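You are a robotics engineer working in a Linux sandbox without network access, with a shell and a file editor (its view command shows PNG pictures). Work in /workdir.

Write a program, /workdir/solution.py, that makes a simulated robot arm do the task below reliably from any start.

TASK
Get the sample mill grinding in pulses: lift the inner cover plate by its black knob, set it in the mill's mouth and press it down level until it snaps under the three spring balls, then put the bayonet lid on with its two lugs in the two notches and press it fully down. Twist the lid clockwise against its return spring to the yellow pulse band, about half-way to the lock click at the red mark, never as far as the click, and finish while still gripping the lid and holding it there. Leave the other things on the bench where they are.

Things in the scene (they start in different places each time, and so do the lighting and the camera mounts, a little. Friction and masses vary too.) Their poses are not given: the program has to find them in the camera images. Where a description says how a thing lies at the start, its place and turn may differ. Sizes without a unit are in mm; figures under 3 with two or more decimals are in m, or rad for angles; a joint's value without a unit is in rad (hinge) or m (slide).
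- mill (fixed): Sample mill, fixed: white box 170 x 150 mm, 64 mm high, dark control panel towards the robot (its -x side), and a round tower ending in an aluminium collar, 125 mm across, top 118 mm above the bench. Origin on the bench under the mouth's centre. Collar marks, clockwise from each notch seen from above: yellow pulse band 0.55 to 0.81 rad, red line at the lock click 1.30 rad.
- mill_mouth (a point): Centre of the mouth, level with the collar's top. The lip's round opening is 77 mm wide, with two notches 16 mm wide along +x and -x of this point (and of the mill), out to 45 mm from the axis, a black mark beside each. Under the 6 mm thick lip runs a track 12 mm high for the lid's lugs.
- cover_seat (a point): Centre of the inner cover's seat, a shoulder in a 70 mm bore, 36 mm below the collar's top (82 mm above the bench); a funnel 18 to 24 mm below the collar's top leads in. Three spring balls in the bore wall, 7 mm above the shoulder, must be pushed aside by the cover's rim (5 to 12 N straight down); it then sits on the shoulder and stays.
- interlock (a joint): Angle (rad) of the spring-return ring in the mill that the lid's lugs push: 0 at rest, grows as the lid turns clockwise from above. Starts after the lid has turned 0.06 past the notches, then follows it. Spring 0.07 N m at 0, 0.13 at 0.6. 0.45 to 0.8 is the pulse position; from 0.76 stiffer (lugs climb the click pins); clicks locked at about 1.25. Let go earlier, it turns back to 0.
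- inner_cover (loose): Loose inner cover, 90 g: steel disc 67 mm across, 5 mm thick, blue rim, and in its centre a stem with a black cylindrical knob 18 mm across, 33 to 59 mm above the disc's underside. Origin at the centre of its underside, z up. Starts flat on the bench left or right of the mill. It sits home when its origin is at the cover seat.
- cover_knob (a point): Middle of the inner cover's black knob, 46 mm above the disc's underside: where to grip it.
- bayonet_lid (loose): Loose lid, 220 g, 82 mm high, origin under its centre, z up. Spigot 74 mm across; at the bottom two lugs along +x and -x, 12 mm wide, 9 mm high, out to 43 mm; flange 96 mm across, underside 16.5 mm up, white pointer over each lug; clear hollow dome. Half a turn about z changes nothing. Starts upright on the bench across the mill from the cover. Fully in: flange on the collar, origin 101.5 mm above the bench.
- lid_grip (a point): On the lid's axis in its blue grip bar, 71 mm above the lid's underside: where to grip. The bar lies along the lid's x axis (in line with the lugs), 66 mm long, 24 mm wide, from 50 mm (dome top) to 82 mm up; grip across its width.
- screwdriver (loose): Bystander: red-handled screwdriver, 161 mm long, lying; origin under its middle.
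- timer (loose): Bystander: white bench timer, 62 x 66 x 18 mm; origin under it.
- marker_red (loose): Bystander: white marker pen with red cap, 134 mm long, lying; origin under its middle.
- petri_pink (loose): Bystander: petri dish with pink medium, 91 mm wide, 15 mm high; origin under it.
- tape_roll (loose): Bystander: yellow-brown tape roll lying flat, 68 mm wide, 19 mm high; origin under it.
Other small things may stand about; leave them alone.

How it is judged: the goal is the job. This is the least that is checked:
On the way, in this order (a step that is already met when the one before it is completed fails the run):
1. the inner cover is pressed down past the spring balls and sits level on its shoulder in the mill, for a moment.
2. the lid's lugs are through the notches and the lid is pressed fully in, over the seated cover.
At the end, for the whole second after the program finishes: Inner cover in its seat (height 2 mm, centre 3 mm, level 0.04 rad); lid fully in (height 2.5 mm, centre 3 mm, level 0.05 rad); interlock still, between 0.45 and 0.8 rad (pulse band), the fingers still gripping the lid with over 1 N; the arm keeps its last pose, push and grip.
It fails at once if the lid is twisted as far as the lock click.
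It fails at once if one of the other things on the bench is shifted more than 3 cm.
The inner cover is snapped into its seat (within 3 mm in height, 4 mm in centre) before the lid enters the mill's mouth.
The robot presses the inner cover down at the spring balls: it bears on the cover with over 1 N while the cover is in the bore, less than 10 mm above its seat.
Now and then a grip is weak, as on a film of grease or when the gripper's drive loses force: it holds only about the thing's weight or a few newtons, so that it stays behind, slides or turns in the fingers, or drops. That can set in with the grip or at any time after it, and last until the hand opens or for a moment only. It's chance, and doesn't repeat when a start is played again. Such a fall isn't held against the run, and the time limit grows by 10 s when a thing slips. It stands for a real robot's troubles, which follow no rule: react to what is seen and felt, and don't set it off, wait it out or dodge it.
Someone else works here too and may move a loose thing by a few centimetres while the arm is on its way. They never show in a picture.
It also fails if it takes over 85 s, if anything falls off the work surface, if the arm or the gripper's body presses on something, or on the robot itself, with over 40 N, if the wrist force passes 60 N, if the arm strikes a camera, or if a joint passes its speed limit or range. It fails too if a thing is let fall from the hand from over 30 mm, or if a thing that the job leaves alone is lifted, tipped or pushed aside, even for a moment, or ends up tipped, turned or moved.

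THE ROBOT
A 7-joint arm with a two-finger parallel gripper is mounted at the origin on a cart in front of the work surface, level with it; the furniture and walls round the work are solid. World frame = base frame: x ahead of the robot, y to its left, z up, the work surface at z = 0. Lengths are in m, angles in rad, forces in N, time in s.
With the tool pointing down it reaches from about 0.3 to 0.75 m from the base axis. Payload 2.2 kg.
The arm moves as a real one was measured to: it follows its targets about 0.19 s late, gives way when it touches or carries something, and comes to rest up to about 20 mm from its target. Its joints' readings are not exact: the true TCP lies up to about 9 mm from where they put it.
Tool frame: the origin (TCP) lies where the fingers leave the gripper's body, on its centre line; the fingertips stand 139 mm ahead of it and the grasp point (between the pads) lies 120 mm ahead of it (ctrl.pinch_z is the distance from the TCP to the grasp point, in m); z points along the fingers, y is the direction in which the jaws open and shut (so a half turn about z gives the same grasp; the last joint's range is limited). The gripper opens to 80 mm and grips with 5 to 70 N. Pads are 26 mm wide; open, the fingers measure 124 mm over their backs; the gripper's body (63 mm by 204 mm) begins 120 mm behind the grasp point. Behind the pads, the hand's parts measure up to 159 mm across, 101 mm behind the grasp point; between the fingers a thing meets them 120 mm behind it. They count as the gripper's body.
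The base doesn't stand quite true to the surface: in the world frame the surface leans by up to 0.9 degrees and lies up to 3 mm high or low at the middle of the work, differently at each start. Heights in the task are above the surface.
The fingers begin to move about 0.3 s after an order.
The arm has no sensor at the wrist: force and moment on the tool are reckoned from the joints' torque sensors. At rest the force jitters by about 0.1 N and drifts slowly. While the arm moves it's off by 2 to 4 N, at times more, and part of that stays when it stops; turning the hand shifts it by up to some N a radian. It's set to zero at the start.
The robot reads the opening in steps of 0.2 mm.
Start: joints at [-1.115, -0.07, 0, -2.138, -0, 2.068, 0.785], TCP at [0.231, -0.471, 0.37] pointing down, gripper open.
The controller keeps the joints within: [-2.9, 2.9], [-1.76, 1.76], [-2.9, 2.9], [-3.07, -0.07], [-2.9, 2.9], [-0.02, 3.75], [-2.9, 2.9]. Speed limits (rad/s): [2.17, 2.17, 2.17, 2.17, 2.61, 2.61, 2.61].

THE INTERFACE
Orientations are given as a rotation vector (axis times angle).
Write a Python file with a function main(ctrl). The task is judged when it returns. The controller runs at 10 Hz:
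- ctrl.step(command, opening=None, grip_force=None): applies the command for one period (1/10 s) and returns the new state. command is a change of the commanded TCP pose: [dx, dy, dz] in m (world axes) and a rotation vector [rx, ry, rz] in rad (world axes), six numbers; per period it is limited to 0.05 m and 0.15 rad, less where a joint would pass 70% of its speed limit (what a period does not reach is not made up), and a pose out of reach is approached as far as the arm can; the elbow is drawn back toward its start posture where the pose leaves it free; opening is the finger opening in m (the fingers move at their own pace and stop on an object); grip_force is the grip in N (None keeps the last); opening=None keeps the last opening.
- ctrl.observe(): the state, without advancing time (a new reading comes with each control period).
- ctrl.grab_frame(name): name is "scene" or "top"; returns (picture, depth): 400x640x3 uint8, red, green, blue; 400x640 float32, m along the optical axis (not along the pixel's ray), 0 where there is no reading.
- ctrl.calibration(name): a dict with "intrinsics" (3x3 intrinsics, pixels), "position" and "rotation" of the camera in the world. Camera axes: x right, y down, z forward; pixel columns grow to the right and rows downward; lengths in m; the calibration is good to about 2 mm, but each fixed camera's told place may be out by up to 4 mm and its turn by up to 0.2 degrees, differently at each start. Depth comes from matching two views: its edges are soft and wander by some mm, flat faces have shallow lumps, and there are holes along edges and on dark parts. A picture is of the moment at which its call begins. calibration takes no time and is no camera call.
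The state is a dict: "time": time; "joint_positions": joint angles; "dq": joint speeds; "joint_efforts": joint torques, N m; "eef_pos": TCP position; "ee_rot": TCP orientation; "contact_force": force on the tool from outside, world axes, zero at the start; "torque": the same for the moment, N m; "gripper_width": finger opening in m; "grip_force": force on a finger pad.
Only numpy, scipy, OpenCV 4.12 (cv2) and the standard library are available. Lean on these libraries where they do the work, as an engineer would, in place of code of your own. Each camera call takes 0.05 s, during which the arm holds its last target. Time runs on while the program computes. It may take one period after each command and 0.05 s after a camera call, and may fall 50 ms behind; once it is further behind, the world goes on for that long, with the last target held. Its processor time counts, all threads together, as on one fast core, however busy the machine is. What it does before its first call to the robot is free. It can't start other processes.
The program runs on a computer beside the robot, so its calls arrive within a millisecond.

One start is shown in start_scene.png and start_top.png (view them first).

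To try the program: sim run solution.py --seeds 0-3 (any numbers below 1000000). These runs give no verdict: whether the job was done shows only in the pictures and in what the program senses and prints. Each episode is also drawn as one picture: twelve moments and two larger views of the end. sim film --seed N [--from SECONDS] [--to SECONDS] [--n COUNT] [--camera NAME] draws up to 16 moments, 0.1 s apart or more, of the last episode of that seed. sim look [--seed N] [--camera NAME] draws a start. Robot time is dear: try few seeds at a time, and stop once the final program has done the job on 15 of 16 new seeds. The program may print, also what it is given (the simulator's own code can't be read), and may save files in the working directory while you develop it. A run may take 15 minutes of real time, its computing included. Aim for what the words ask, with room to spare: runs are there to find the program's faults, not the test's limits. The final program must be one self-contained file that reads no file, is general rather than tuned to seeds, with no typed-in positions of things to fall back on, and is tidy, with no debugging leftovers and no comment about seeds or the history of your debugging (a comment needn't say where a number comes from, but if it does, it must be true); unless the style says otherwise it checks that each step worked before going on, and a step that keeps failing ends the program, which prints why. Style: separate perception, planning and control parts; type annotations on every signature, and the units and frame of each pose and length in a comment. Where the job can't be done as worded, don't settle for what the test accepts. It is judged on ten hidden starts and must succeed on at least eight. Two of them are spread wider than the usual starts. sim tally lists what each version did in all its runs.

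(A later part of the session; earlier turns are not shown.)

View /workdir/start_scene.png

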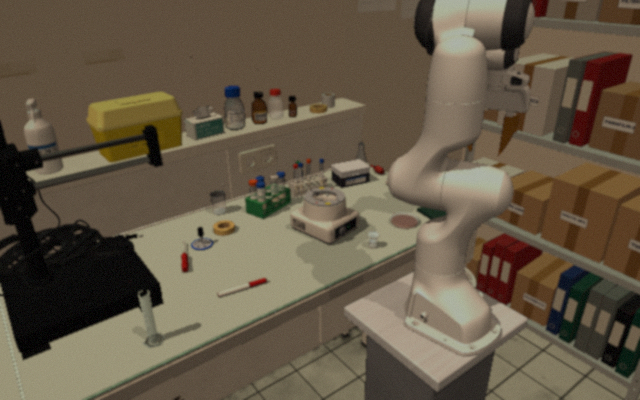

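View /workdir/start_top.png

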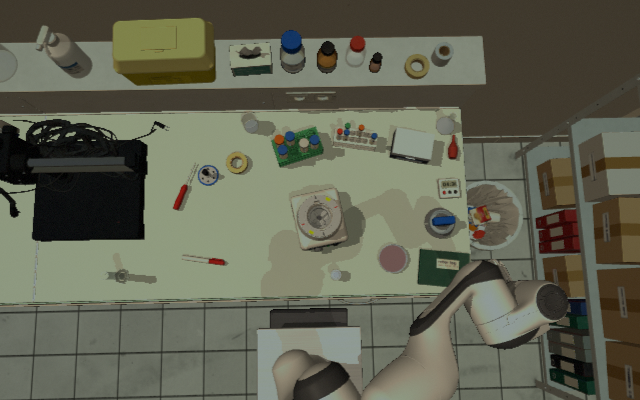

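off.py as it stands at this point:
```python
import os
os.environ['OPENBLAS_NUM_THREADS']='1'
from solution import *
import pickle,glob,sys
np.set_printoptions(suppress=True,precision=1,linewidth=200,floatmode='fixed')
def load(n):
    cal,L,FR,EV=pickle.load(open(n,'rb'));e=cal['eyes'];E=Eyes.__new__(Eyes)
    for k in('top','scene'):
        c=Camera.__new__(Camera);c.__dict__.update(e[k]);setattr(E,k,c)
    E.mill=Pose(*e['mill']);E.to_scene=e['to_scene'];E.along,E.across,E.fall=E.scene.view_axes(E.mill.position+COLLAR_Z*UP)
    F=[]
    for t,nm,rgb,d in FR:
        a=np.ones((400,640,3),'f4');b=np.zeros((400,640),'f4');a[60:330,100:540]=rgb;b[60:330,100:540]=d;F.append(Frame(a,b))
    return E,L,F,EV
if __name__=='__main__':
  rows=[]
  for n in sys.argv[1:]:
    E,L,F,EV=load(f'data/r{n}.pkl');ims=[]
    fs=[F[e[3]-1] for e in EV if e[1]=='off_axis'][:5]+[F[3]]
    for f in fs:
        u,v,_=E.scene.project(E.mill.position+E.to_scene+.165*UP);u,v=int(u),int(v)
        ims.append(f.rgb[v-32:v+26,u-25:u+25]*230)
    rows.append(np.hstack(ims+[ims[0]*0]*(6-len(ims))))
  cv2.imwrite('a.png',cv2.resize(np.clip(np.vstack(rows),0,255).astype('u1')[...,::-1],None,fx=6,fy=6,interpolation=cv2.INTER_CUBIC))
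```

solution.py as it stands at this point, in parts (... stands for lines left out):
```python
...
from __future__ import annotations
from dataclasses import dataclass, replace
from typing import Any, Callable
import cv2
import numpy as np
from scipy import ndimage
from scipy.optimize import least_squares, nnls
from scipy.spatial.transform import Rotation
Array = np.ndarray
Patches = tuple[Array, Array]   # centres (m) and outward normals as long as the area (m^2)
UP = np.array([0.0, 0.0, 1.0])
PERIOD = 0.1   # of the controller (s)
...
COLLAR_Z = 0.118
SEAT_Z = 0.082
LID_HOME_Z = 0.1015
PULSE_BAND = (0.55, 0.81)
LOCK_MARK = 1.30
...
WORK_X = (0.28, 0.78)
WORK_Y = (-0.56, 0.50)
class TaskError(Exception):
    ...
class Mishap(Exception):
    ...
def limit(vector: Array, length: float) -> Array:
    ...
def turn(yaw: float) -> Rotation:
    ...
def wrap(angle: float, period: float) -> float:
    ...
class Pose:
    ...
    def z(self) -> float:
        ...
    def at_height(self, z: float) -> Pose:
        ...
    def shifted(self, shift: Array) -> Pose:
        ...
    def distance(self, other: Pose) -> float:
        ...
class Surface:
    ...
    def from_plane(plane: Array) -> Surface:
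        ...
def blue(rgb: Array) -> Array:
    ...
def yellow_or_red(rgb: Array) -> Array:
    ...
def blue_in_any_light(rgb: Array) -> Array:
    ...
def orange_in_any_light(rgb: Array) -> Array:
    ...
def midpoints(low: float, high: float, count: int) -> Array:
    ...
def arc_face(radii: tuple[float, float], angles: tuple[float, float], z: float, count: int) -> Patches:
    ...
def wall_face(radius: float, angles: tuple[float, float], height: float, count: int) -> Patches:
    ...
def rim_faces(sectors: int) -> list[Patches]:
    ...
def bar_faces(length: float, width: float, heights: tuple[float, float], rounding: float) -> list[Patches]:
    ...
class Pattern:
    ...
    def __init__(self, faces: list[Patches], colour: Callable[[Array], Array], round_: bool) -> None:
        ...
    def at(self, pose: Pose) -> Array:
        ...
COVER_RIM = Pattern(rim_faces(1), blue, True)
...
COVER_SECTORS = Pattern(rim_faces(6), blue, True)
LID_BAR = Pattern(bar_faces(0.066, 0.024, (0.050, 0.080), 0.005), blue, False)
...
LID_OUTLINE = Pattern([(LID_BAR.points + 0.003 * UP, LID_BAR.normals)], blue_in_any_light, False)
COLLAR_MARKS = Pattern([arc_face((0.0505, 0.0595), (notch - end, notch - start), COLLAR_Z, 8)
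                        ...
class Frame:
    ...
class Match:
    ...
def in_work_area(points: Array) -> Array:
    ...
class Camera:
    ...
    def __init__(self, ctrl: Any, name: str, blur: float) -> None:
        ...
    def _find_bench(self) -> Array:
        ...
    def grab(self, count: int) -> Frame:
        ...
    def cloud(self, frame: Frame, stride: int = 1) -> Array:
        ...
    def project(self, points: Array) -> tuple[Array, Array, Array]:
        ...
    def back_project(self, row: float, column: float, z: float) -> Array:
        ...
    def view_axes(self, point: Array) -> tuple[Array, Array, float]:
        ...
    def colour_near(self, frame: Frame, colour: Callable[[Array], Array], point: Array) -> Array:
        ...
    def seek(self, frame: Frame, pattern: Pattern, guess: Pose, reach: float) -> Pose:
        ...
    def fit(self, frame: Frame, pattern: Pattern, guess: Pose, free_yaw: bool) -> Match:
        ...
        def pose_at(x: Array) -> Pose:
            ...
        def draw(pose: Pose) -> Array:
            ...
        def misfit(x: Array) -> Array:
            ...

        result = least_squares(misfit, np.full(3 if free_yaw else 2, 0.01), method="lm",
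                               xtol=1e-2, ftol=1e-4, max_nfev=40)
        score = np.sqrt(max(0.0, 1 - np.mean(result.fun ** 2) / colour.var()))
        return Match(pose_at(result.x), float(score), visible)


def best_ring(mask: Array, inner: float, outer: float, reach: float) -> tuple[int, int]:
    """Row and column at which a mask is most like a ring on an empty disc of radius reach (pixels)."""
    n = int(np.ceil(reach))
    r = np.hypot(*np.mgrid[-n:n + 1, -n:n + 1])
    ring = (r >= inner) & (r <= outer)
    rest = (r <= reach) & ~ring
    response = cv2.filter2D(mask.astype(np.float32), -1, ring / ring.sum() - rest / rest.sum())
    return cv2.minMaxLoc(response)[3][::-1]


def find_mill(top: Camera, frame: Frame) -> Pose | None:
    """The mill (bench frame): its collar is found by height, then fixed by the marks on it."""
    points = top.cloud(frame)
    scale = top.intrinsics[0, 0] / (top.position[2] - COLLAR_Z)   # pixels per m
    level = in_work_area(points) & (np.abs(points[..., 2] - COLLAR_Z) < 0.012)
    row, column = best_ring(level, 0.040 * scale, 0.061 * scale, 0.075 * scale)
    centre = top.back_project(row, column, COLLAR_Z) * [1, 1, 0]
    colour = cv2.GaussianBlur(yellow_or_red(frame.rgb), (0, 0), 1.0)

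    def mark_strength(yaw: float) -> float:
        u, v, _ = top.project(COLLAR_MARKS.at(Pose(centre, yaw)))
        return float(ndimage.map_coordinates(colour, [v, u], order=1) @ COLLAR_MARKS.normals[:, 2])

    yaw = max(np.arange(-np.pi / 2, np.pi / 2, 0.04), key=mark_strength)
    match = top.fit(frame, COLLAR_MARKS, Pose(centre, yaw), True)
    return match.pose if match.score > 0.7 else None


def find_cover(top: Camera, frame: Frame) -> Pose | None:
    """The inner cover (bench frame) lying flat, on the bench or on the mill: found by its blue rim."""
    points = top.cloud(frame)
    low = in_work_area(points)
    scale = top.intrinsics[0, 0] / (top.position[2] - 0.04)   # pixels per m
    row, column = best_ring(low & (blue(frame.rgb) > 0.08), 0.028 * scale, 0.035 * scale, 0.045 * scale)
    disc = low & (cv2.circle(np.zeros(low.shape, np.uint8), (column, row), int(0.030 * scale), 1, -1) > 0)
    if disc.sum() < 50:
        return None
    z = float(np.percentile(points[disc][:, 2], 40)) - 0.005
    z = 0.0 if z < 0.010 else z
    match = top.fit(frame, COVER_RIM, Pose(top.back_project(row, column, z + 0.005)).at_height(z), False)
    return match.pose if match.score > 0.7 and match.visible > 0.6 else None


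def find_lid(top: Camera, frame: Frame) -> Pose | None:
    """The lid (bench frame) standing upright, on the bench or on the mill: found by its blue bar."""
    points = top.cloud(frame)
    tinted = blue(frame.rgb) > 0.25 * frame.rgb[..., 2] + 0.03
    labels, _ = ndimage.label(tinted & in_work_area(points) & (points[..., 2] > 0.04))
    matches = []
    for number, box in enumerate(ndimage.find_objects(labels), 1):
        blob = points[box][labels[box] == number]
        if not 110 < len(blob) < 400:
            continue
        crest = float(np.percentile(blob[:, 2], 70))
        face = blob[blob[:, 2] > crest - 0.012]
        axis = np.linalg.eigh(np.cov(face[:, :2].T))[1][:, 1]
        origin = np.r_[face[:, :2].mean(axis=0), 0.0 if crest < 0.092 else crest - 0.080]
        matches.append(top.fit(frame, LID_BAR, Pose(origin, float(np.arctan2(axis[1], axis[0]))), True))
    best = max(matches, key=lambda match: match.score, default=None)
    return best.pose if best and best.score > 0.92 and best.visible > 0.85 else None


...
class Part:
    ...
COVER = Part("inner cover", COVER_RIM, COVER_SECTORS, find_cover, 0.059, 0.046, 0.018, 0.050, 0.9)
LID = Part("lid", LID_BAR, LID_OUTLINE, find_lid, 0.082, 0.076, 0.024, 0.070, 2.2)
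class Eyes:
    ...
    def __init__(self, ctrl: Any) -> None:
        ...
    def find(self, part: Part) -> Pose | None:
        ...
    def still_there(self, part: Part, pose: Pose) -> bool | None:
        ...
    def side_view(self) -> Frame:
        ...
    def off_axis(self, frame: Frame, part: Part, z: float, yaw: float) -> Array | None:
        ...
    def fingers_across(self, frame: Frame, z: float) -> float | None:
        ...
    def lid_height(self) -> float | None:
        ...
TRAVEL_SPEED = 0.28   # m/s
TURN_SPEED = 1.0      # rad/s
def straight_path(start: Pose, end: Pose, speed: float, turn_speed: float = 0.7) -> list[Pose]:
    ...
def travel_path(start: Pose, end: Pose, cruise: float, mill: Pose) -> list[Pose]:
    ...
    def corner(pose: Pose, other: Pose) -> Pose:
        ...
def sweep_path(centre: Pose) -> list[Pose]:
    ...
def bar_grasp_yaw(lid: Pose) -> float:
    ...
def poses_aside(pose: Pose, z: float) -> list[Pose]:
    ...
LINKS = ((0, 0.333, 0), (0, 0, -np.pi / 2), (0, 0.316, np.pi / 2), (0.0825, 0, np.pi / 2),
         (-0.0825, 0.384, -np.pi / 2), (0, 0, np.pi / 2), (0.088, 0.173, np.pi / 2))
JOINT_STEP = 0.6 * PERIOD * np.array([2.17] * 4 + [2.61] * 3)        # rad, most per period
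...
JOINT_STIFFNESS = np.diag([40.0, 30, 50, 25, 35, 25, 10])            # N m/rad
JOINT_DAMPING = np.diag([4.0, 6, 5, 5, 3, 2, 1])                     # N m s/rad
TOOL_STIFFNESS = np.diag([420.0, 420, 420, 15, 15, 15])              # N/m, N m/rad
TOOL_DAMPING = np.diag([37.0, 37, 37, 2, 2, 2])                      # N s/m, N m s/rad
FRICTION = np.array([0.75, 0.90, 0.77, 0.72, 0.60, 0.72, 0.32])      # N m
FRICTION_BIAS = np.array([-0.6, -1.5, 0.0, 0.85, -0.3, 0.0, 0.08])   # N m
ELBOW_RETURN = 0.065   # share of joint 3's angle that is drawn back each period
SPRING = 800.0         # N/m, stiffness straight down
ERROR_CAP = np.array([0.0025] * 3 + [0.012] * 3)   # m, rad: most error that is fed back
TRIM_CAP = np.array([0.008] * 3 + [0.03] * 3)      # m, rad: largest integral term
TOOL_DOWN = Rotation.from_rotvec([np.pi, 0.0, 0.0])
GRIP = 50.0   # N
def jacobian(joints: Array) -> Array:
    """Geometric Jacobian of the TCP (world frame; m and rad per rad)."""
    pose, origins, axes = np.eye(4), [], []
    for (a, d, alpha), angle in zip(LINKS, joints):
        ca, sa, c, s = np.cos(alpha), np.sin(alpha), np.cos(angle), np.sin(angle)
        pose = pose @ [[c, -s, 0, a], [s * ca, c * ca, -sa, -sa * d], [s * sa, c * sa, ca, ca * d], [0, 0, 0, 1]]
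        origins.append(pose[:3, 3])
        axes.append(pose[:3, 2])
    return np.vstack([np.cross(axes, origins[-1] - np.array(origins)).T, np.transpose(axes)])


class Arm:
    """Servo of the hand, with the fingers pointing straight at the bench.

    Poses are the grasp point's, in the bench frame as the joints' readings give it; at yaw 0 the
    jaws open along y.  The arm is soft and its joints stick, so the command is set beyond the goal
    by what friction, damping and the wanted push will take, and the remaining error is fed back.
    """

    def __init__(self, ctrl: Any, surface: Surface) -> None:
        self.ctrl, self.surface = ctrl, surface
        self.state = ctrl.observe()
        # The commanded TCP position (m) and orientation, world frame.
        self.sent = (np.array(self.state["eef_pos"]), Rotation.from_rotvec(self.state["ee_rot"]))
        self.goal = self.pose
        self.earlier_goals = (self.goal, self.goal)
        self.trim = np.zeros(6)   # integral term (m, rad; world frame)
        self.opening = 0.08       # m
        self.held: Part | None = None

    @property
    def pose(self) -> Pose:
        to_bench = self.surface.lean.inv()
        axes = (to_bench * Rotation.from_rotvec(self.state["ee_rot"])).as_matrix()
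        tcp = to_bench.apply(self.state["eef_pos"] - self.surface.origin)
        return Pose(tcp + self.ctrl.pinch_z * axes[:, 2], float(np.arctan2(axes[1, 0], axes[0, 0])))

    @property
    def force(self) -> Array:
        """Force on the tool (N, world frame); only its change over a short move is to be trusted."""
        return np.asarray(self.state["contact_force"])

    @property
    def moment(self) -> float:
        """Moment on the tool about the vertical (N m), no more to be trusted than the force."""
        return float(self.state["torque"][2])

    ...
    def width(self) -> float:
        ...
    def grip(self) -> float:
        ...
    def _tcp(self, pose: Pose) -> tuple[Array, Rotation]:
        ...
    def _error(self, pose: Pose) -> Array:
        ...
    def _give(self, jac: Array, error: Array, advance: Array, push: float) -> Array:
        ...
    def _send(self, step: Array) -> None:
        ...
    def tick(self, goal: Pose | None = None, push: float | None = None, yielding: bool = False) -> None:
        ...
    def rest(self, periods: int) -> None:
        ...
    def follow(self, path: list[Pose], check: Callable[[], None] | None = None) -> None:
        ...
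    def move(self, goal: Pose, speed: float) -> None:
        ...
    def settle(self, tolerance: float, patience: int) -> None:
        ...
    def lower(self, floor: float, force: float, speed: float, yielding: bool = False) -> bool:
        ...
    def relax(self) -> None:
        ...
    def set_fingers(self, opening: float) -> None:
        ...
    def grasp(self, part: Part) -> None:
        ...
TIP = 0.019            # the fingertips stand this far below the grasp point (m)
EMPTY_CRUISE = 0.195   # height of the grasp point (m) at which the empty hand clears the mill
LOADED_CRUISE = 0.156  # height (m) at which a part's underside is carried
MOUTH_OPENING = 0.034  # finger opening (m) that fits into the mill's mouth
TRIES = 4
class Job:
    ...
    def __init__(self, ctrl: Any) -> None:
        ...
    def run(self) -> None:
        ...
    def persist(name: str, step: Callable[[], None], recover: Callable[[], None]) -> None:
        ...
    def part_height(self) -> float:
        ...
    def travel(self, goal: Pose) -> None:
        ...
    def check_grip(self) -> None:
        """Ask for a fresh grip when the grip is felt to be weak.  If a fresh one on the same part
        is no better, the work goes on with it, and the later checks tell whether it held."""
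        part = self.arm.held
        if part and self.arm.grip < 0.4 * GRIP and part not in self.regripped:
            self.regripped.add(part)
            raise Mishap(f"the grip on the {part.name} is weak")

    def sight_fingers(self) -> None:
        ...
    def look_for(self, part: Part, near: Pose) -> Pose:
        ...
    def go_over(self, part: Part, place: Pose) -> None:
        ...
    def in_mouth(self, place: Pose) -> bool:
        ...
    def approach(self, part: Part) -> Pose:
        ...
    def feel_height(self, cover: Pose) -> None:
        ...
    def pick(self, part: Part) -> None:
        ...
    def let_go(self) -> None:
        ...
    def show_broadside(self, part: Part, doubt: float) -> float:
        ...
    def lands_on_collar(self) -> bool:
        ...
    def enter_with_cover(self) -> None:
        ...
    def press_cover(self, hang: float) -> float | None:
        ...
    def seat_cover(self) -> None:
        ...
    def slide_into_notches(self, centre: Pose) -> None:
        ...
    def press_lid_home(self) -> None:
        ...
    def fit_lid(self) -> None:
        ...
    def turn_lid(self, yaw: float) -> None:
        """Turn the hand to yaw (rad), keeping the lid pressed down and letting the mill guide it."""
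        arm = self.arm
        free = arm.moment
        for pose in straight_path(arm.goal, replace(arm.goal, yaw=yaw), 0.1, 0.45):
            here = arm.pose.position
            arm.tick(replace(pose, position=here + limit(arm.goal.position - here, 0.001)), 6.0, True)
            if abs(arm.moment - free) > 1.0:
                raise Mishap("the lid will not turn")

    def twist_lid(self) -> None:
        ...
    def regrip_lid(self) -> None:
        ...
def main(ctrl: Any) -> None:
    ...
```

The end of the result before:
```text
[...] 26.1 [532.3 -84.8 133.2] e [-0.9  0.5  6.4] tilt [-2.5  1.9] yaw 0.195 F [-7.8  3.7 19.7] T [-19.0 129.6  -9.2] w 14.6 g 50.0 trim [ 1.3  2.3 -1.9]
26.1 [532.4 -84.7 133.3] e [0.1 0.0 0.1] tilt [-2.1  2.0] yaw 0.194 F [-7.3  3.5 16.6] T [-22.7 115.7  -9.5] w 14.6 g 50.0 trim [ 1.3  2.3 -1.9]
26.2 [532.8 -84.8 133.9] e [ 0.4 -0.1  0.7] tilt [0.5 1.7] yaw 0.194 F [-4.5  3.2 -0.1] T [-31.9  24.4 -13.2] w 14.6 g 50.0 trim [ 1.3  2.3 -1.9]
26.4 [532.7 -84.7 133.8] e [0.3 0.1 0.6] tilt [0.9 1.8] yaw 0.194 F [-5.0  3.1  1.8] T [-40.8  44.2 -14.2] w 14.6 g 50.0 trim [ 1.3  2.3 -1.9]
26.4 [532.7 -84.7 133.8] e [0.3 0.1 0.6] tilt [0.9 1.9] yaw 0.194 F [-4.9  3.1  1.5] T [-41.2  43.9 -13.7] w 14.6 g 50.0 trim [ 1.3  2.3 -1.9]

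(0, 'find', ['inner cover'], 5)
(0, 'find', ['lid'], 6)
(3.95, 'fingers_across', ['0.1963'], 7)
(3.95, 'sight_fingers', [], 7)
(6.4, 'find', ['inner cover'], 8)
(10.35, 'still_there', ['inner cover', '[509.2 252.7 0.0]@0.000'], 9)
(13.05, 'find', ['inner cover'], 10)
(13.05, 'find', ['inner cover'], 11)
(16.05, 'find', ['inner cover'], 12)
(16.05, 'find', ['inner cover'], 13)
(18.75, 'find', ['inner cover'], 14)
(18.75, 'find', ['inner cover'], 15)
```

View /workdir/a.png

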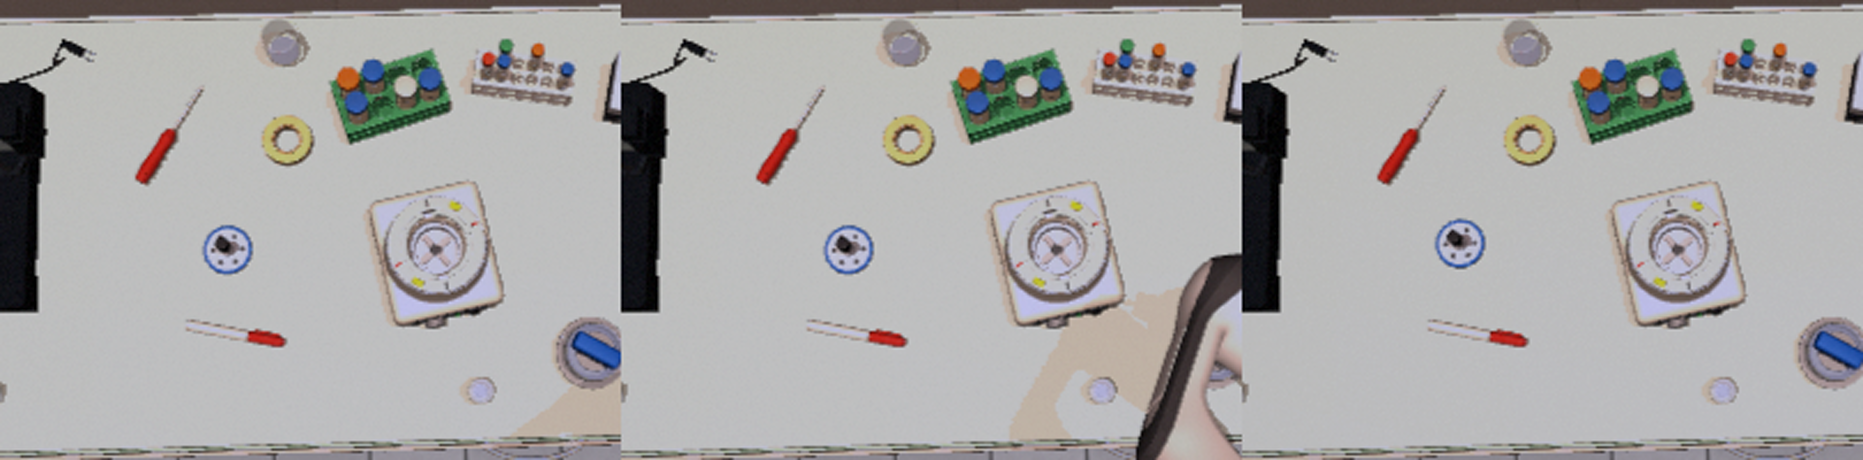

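```bash
cd /workdir; python3 - <<'E'
s=open('solution.py').read()
def rep(a,b,n=1):
    global s
    assert s.count(a)==n,(a,s.count(a));s=s.replace(a,b)
def cut(a,b,new):
    global s
    i=s.index(a);j=s.index(b,i);s=s[:i]+new+s[j:]
cut("def best_ring","def find_mill",'''def best_rings(picture: Array, inner: float, outer: float, reach: float, count: int) -> list[tuple[int, int]]:
    """Rows and columns, best first, at which a picture is most like a ring on an empty disc of
    radius reach.  Radii are in pixels."""
    n = int(np.ceil(reach))
    r = np.hypot(*np.mgrid[-n:n + 1, -n:n + 1])
    ring = (r >= inner) & (r <= outer)
    rest = (r <= reach) & ~ring
    response = cv2.filter2D(picture.astype(np.float32), -1, ring / ring.sum() - rest / rest.sum())
    peaks = []
    for _ in range(count):
        column, row = cv2.minMaxLoc(response)[3]
        peaks.append((row, column))
        cv2.circle(response, (column, row), int(outer), -1.0, -1)
    return peaks


''')
rep("best_ring(level, 0.040 * scale, 0.061 * scale, 0.075 * scale)","best_rings(level, 0.040 * scale, 0.061 * scale, 0.075 * scale, 1)[0]")
cut("    row, column = best_ring(low","\n\ndef find_lid",'''    matches = []
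    for row, column in best_rings(low * blue(frame.rgb), 0.028 * scale, 0.035 * scale, 0.045 * scale, 3):
        disc = cv2.circle(np.zeros(low.shape, np.uint8), (column, row), int(0.030 * scale), 1, -1)
        heights = points[low & (disc > 0)][:, 2]
        if len(heights) < 50:
            continue
        z = float(np.percentile(heights, 40)) - 0.005
        z = 0.0 if z < 0.010 else z
        guess = Pose(top.back_project(row, column, z + 0.005)).at_height(z)
        matches.append(top.fit(frame, COVER_RIM, guess, False))
    best = max(matches, key=lambda match: match.score, default=None)
    return best.pose if best and best.score > 0.7 and best.visible > 0.6 else None
''')
cut("    @property\n    def moment","    @property\n    def width","")
rep("        free = arm.moment\n","")
rep('''            if abs(arm.moment - free) > 1.0:
                raise Mishap("the lid will not turn")
''','''            if arm.width > LID.grip_width + 0.004 and yaw < arm.pose.yaw:
                raise Mishap("the lid does not turn with the hand")
''')
rep("self.arm.grip < 0.4 * GRIP","self.arm.grip < 0.8 * GRIP")
open('solution.py','w').write(s)
E
cat > t10.py <<'E'
from off import *
import time
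for n in sorted(glob.glob('data/r*.pkl')):
    E,L,F,EV=load(n);out=[]
    for e in EV:
        if e[1]=='find' and e[2][0]!='lid':
            sc=[];f0=E.top.fit
            def fit(*a):
                m=Camera.fit(E.top,*a);sc.append(round(m.score,2));return m
            E.top.fit=fit;t=time.time();p=find_cover(E.top,F[e[3]-1]);out.append((p and (p.position*1e3).round().tolist(),sc,round(time.time()-t,2)))
    print(n,out[:3])
E
python3 t10.py
cat > faults.py <<'E'

class _Faulty:
    def __init__(s,c): s.c=c;s.until=-1;s.done=set();s.w=0;s.weak=False
    def __getattr__(s,k): return getattr(s.c,k)
    def step(s,cmd,opening=None,grip=None):
        j=_J[0] if _J else None;t=_T[0]
        if j and j.arm.held:
            a=j.arm;p='cover' if a.held is COVER else 'lid';d=a.pose.distance(j.mill)
            for name,cond in((p+'_lift',j.part_height>.10 and d>.12),(p+'_edge',d<.085 and j.part_height>.13),(p+'_mill',d<.012 and j.part_height>.13)):
                if name in FAULTS and name not in s.done and cond:
                    s.done.add(name);s.until=t+.55;s.w=a.width+.012;D('FAULT',name)
            if 'weak_twist' in FAULTS and 'wt' not in s.done and p=='lid' and j.part_height<.104 and d<.02:
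                s.done.add('wt');s.weak=True;D('FAULT weak')
        if opening and opening>.03:s.weak=False
        return s.c.step(cmd,s.w if t<s.until else opening,5. if s.weak else grip)
_m1=main
def main(ctrl): _m1(_Faulty(ctrl))
if 'cover_off' in FAULTS:
    _e0=Job.enter_with_cover
    def _e(s):
        s.hang+=.005;_e0(s)
    Job.enter_with_cover=_e
if 'no_snap' in FAULTS:
    _p0=Job.press_cover;_n=[]
    def _p(s,h):
        if _n:return _p0(s,h)
        _n.append(1);s.arm.lower(SEAT_Z+h,2.,.015,True);s.arm.relax();return None
    Job.press_cover=_p
E
mk(){ (cat solution.py devtail.py; echo "FAULTS=$1"; cat faults.py) > $2; }
mk "['cover_lift','weak_twist']" f1.py; mk "['cover_off','no_snap','lid_lift']" f2.py; mk "['cover_mill','lid_mill']" f3.py
F='fingers_across\|off_axis\|feel_h\|drawn'
sim run f1.py --seeds 8 | grep -v "$F"; sim run f2.py --seeds 10 | grep -v "$F"; sim run f3.py --seeds 11 | grep -v "$F"
```

```text
data/r0338.pkl [([410.0, 155.0, 0.0], [0.97, 0.2, 0.0], 0.09), ([390.0, 144.0, 0.0], [0.97, 0.26, 0.3], 0.18)]
data/r1916.pkl [([578.0, -355.0, 0.0], [0.98, 0.17, 0.23], 0.23)]
data/r2449.pkl [([456.0, -327.0, 0.0], [0.96, 0.21, 0.39], 0.11), ([473.0, -336.0, 0.0], [0.96, 0.21, 0.76], 0.14)]
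data/r2885.pkl [([520.0, -263.0, 0.0], [0.97, 0.19, 0.16], 0.11)]
data/r3699.pkl [([643.0, 165.0, 0.0], [0.96, 0.25, 0.2], 0.12)]
data/r5050.pkl [([509.0, 253.0, 0.0], [0.9, 0.19, 0.19], 0.1), ([509.0, 253.0, 0.0], [0.9, 0.45, 0.19], 0.1), ([518.0, 266.0, 0.0], [0.91, 0.25, 0.17], 0.16)]
data/r7947.pkl [([508.0, -408.0, 0.0], [0.95, 0.18, 0.33], 0.19), ([508.0, -408.0, 0.0], [0.95, 0.18, 0.35], 0.13)]
data/r8211.pkl [([531.0, 156.0, 0.0], [0.96, 0.19, 0.38], 0.2)]
data/r8273.pkl [([541.0, -428.0, 0.0], [0.97, 0.21, 0.39], 0.17), ([528.0, -406.0, 0.0], [0.97, 0.21, 0.42], 0.12)]
seed 8: ran (72.7 s)
  peaks (forces smoothed over 0.04 s; joint_speed as a share of its limit): {'wrist_N': 18.94, 'joint_speed': 0.58}; upsets: ['inner_cover was moved 16 mm at 5.4 s']
  printed:
    0.0 find inner cover -> [509.1 252.7 0.0]@0.000 s0.19 v0.64
    0.0 find lid -> [353.2 -236.9 0.0]@1.052 s0.97 v1.00
    0.0 mill [491.3 -31.7 0.0]@0.200 [6.7 0.0 0.0]
    4.0 sight_fingers -> None [490.9 -33.1 196.3]@0.924 [1.4 1.8 -0.0] 0.0501
    6.9 still_there inner cover [509.1 252.7 0.0]@0.000 -> False s0.87 v1.00
    9.6 find inner cover -> [518.1 265.7 0.0]@0.000 s0.18 v0.98
    12.8 still_there inner cover [518.1 265.7 0.0]@0.000 -> True s0.88 v1.00
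    15.3 lower 0.0060 4.0000 -> True [520.2 267.6 25.2]@0.927 h 0
    15.7 lower 0.0564 5.0000 -> False [521.3 268.0 26.4]@0.927 h 0
    17.6 grasp inner cover -> None 0.0146 50.0000 [520.0 267.6 48.6]@0.927
    18.9 FAULT cover_lift
    19.2 GRIPFORCE 0.0000 0.0207
    While seating the inner cover: the grip on the inner cover is weak.
    While seating the inner cover: the inner cover has slipped out of the fingers.
    23.6 find inner cover -> [538.3 244.1 0.0]@0.000 s0.33 v0.65
    26.4 still_there inner cover [538.3 244.1 0.0]@0.000 -> True s0.90 v1.00
    28.0 lower 0.0564 5.0000 -> False [539.6 245.9 55.6]@0.927 h 0
    29.4 grasp inner cover -> None 0.0146 49.9999 [539.9 245.9 48.2]@0.928
    32.6 show_broadside inner cover 0.0180 -> 0.0042 [492.3 -29.4 204.1]@0.925 [1.4 1.8 2.4] 0.0146
    36.6 lower 0.1572 5.0000 -> False [491.6 -32.1 156.6]@0.200 h 0.1084
    39.1 lower 0.1222 21.0000 -> True [491.9 -31.5 128.3]@0.200 h 0.0801
    40.6 seat_cover -> None [494.6 -30.7 180.2]@0.201 [5.3 1.0 1.0] 0.0341
    43.0 still_there lid [353.2 -236.9 0.0]@1.052 -> None s0.89 v0.34
    46.2 find lid -> [353.2 -236.9 0.0]@1.051 s0.97 v1.00
    51.0 lower 0.0850 5.0000 -> False [358.5 -235.7 81.6]@1.051 h 0
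    53.0 grasp lid -> None 0.0219 49.9159 [359.5 -235.6 77.7]@1.052
    56.0 show_broadside lid 0.0120 -> -0.0026 [497.7 -31.7 233.5]@0.925 [5.3 1.0 1.0] 0.0219
    59.5 lower 0.1867 5.0000 -> False [499.2 -30.4 185.8]@0.199 h 0.1081
    59.9 FAULT weak
    60.0 GRIPFORCE 5.0053 0.0237
    60.6 lower 0.1672 12.0000 -> True [500.1 -30.2 179.6]@0.199 h 0.1019
    60.9 lid_height -> 0.1036 s0.85 v1.00
    While twisting the lid: the grip on the lid is weak.
    67.5 grasp lid -> None 0.0219 49.9750 [500.6 -31.1 179.0]@0.199
    68.5 lower 0.1665 12.0000 -> True [500.9 -31.1 178.8]@0.199 h 0.1018
    68.8 lid_height -> 0.1041 s0.83 v1.00
    71.4 twist_lid -> None [500.8 -33.2 178.9]@-0.474 [5.3 1.0 1.0] 0.0219
    The lid is held at the pulse band.
    data/r5050.pkl
1 run
seed 10: ran (47.45 s)
  peaks (forces smoothed over 0.04 s; joint_speed as a share of its limit): {'wrist_N': 19.27, 'joint_speed': 0.39}
  printed:
    0.0 find inner cover -> [458.5 -269.5 0.0]@0.000 s0.12 v0.79
    0.0 find lid -> [559.9 144.1 0.0]@-2.568 s0.99 v1.00
    0.0 mill [537.0 -87.0 0.0]@-0.249 [3.0 -4.1 0.0]
    3.8 sight_fingers -> None [536.3 -88.6 195.5]@0.906 [-0.2 -0.2 0.0] 0.0501
    6.4 still_there inner cover [458.5 -269.5 0.0]@0.000 -> True s0.91 v1.00
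    8.9 lower 0.0060 4.0000 -> True [459.0 -271.0 27.4]@0.912 h 0
    9.2 lower 0.0589 5.0000 -> False [459.4 -271.8 28.9]@0.912 h 0
    11.2 grasp inner cover -> None 0.0146 50.0002 [458.5 -270.9 51.3]@0.912
    14.0 show_broadside inner cover 0.0180 -> 0.0016 [536.8 -87.4 207.6]@0.910 [-0.2 -0.2 4.9] 0.0146
    18.3 lower 0.1653 5.0000 -> True [527.6 -80.5 168.7]@-0.249 h 0.1125
    21.2 lower 0.1599 5.0000 -> False [539.4 -89.3 159.5]@-0.248 h 0.1086
    22.9 lower 0.1329 2.0000 -> True [540.6 -89.3 141.2]@-0.249 h 0.0903
    The cover has slid in the fingers or stopped short: pressing it with the fingertips.
    26.6 lower 0.1029 21.0000 -> True [539.8 -88.6 108.6]@-0.248 h 0
    27.6 seat_cover -> None [540.2 -88.6 183.7]@-0.247 [5.2 -2.7 4.0] 0.0341
    30.2 still_there lid [559.9 144.1 0.0]@-2.568 -> True s0.96 v1.00
    31.6 lower 0.0880 5.0000 -> False [565.2 141.2 87.8]@0.574 h 0
    33.2 grasp lid -> None 0.0219 49.9514 [565.3 142.4 80.2]@0.575
    34.5 FAULT lid_lift
    34.9 GRIPFORCE 0.0000 0.0280
    While putting the lid on: the grip on the lid is weak.
    While putting the lid on: the lid has slipped out of the fingers.
    39.2 find lid -> None s0.96 v1.00
    39.2 find lid -> None s0.96 v1.00
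    41.9 find lid -> None s0.96 v1.00
    41.9 find lid -> None s0.96 v1.00
    While putting the lid on: the lid is nowhere to be seen standing upright.
    44.5 find lid -> None s0.96 v1.00
    44.5 find lid -> None s0.96 v1.00
    46.0 find lid -> None s0.96 v1.00
    46.0 find lid -> None s0.96 v1.00
    While putting the lid on: the lid is nowhere to be seen standing upright.
    Giving up: putting the lid on has failed 4 times.
    data/r6727.pkl
1 run
seed 11: ran (37.96 s, 0.41 s of it while the program computed)
  peaks (forces smoothed over 0.04 s; joint_speed as a share of its limit): {'wrist_N': 18.18, 'joint_speed': 0.36}
  printed:
    0.0 find inner cover -> [375.4 285.0 0.0]@0.000 s0.32 v0.89
    0.0 find lid -> [448.8 -372.4 0.0]@2.839 s0.99 v1.00
    0.0 mill [472.8 -69.1 0.0]@-0.331 [7.7 -2.0 0.0]
    4.0 sight_fingers -> None [472.4 -69.2 196.4]@0.891 [2.9 3.6 -0.0] 0.0501
    7.3 still_there inner cover [375.4 285.0 0.0]@0.000 -> True s0.95 v1.00
    9.7 lower 0.0060 4.0000 -> True [379.8 289.5 30.4]@0.892 h 0
    10.0 lower 0.0617 5.0000 -> False [380.7 289.8 31.7]@0.894 h 0
    12.0 grasp inner cover -> None 0.0146 50.0000 [380.1 288.1 53.9]@0.893
    14.8 FAULT cover_mill
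    15.2 GRIPFORCE 0.0000 0.0207
    15.2 show_broadside inner cover 0.0180 -> 0.0025 [474.6 -64.1 209.8]@0.894 [2.9 3.6 7.7] 0.0207
    While seating the inner cover: the inner cover has slipped out of the fingers.
    19.5 find inner cover -> [475.2 -65.8 87.8]@0.000 s0.40 v0.60
    23.5 lower 0.1495 5.0000 -> True [478.2 -65.8 161.8]@-0.336 h 0
    While seating the inner cover: the fingers came down on the inner cover, not beside its grip.
    27.0 find inner cover -> [475.2 -65.8 87.7]@0.000 s0.40 v0.57
    31.0 lower 0.1494 5.0000 -> True [478.3 -65.9 161.9]@-0.335 h 0
    While seating the inner cover: the fingers came down on the inner cover, not beside its grip.
    34.5 find inner cover -> None s0.39 v0.64
    34.5 find inner cover -> None s0.44 v0.61
    36.4 find inner cover -> None s0.36 v0.80
    36.4 find inner cover -> None s0.32 v0.94
    While seating the inner cover: the inner cover is nowhere to be seen standing upright.
    Giving up: seating the inner cover has failed 4 times.
    data/r0535.pkl
1 run
```

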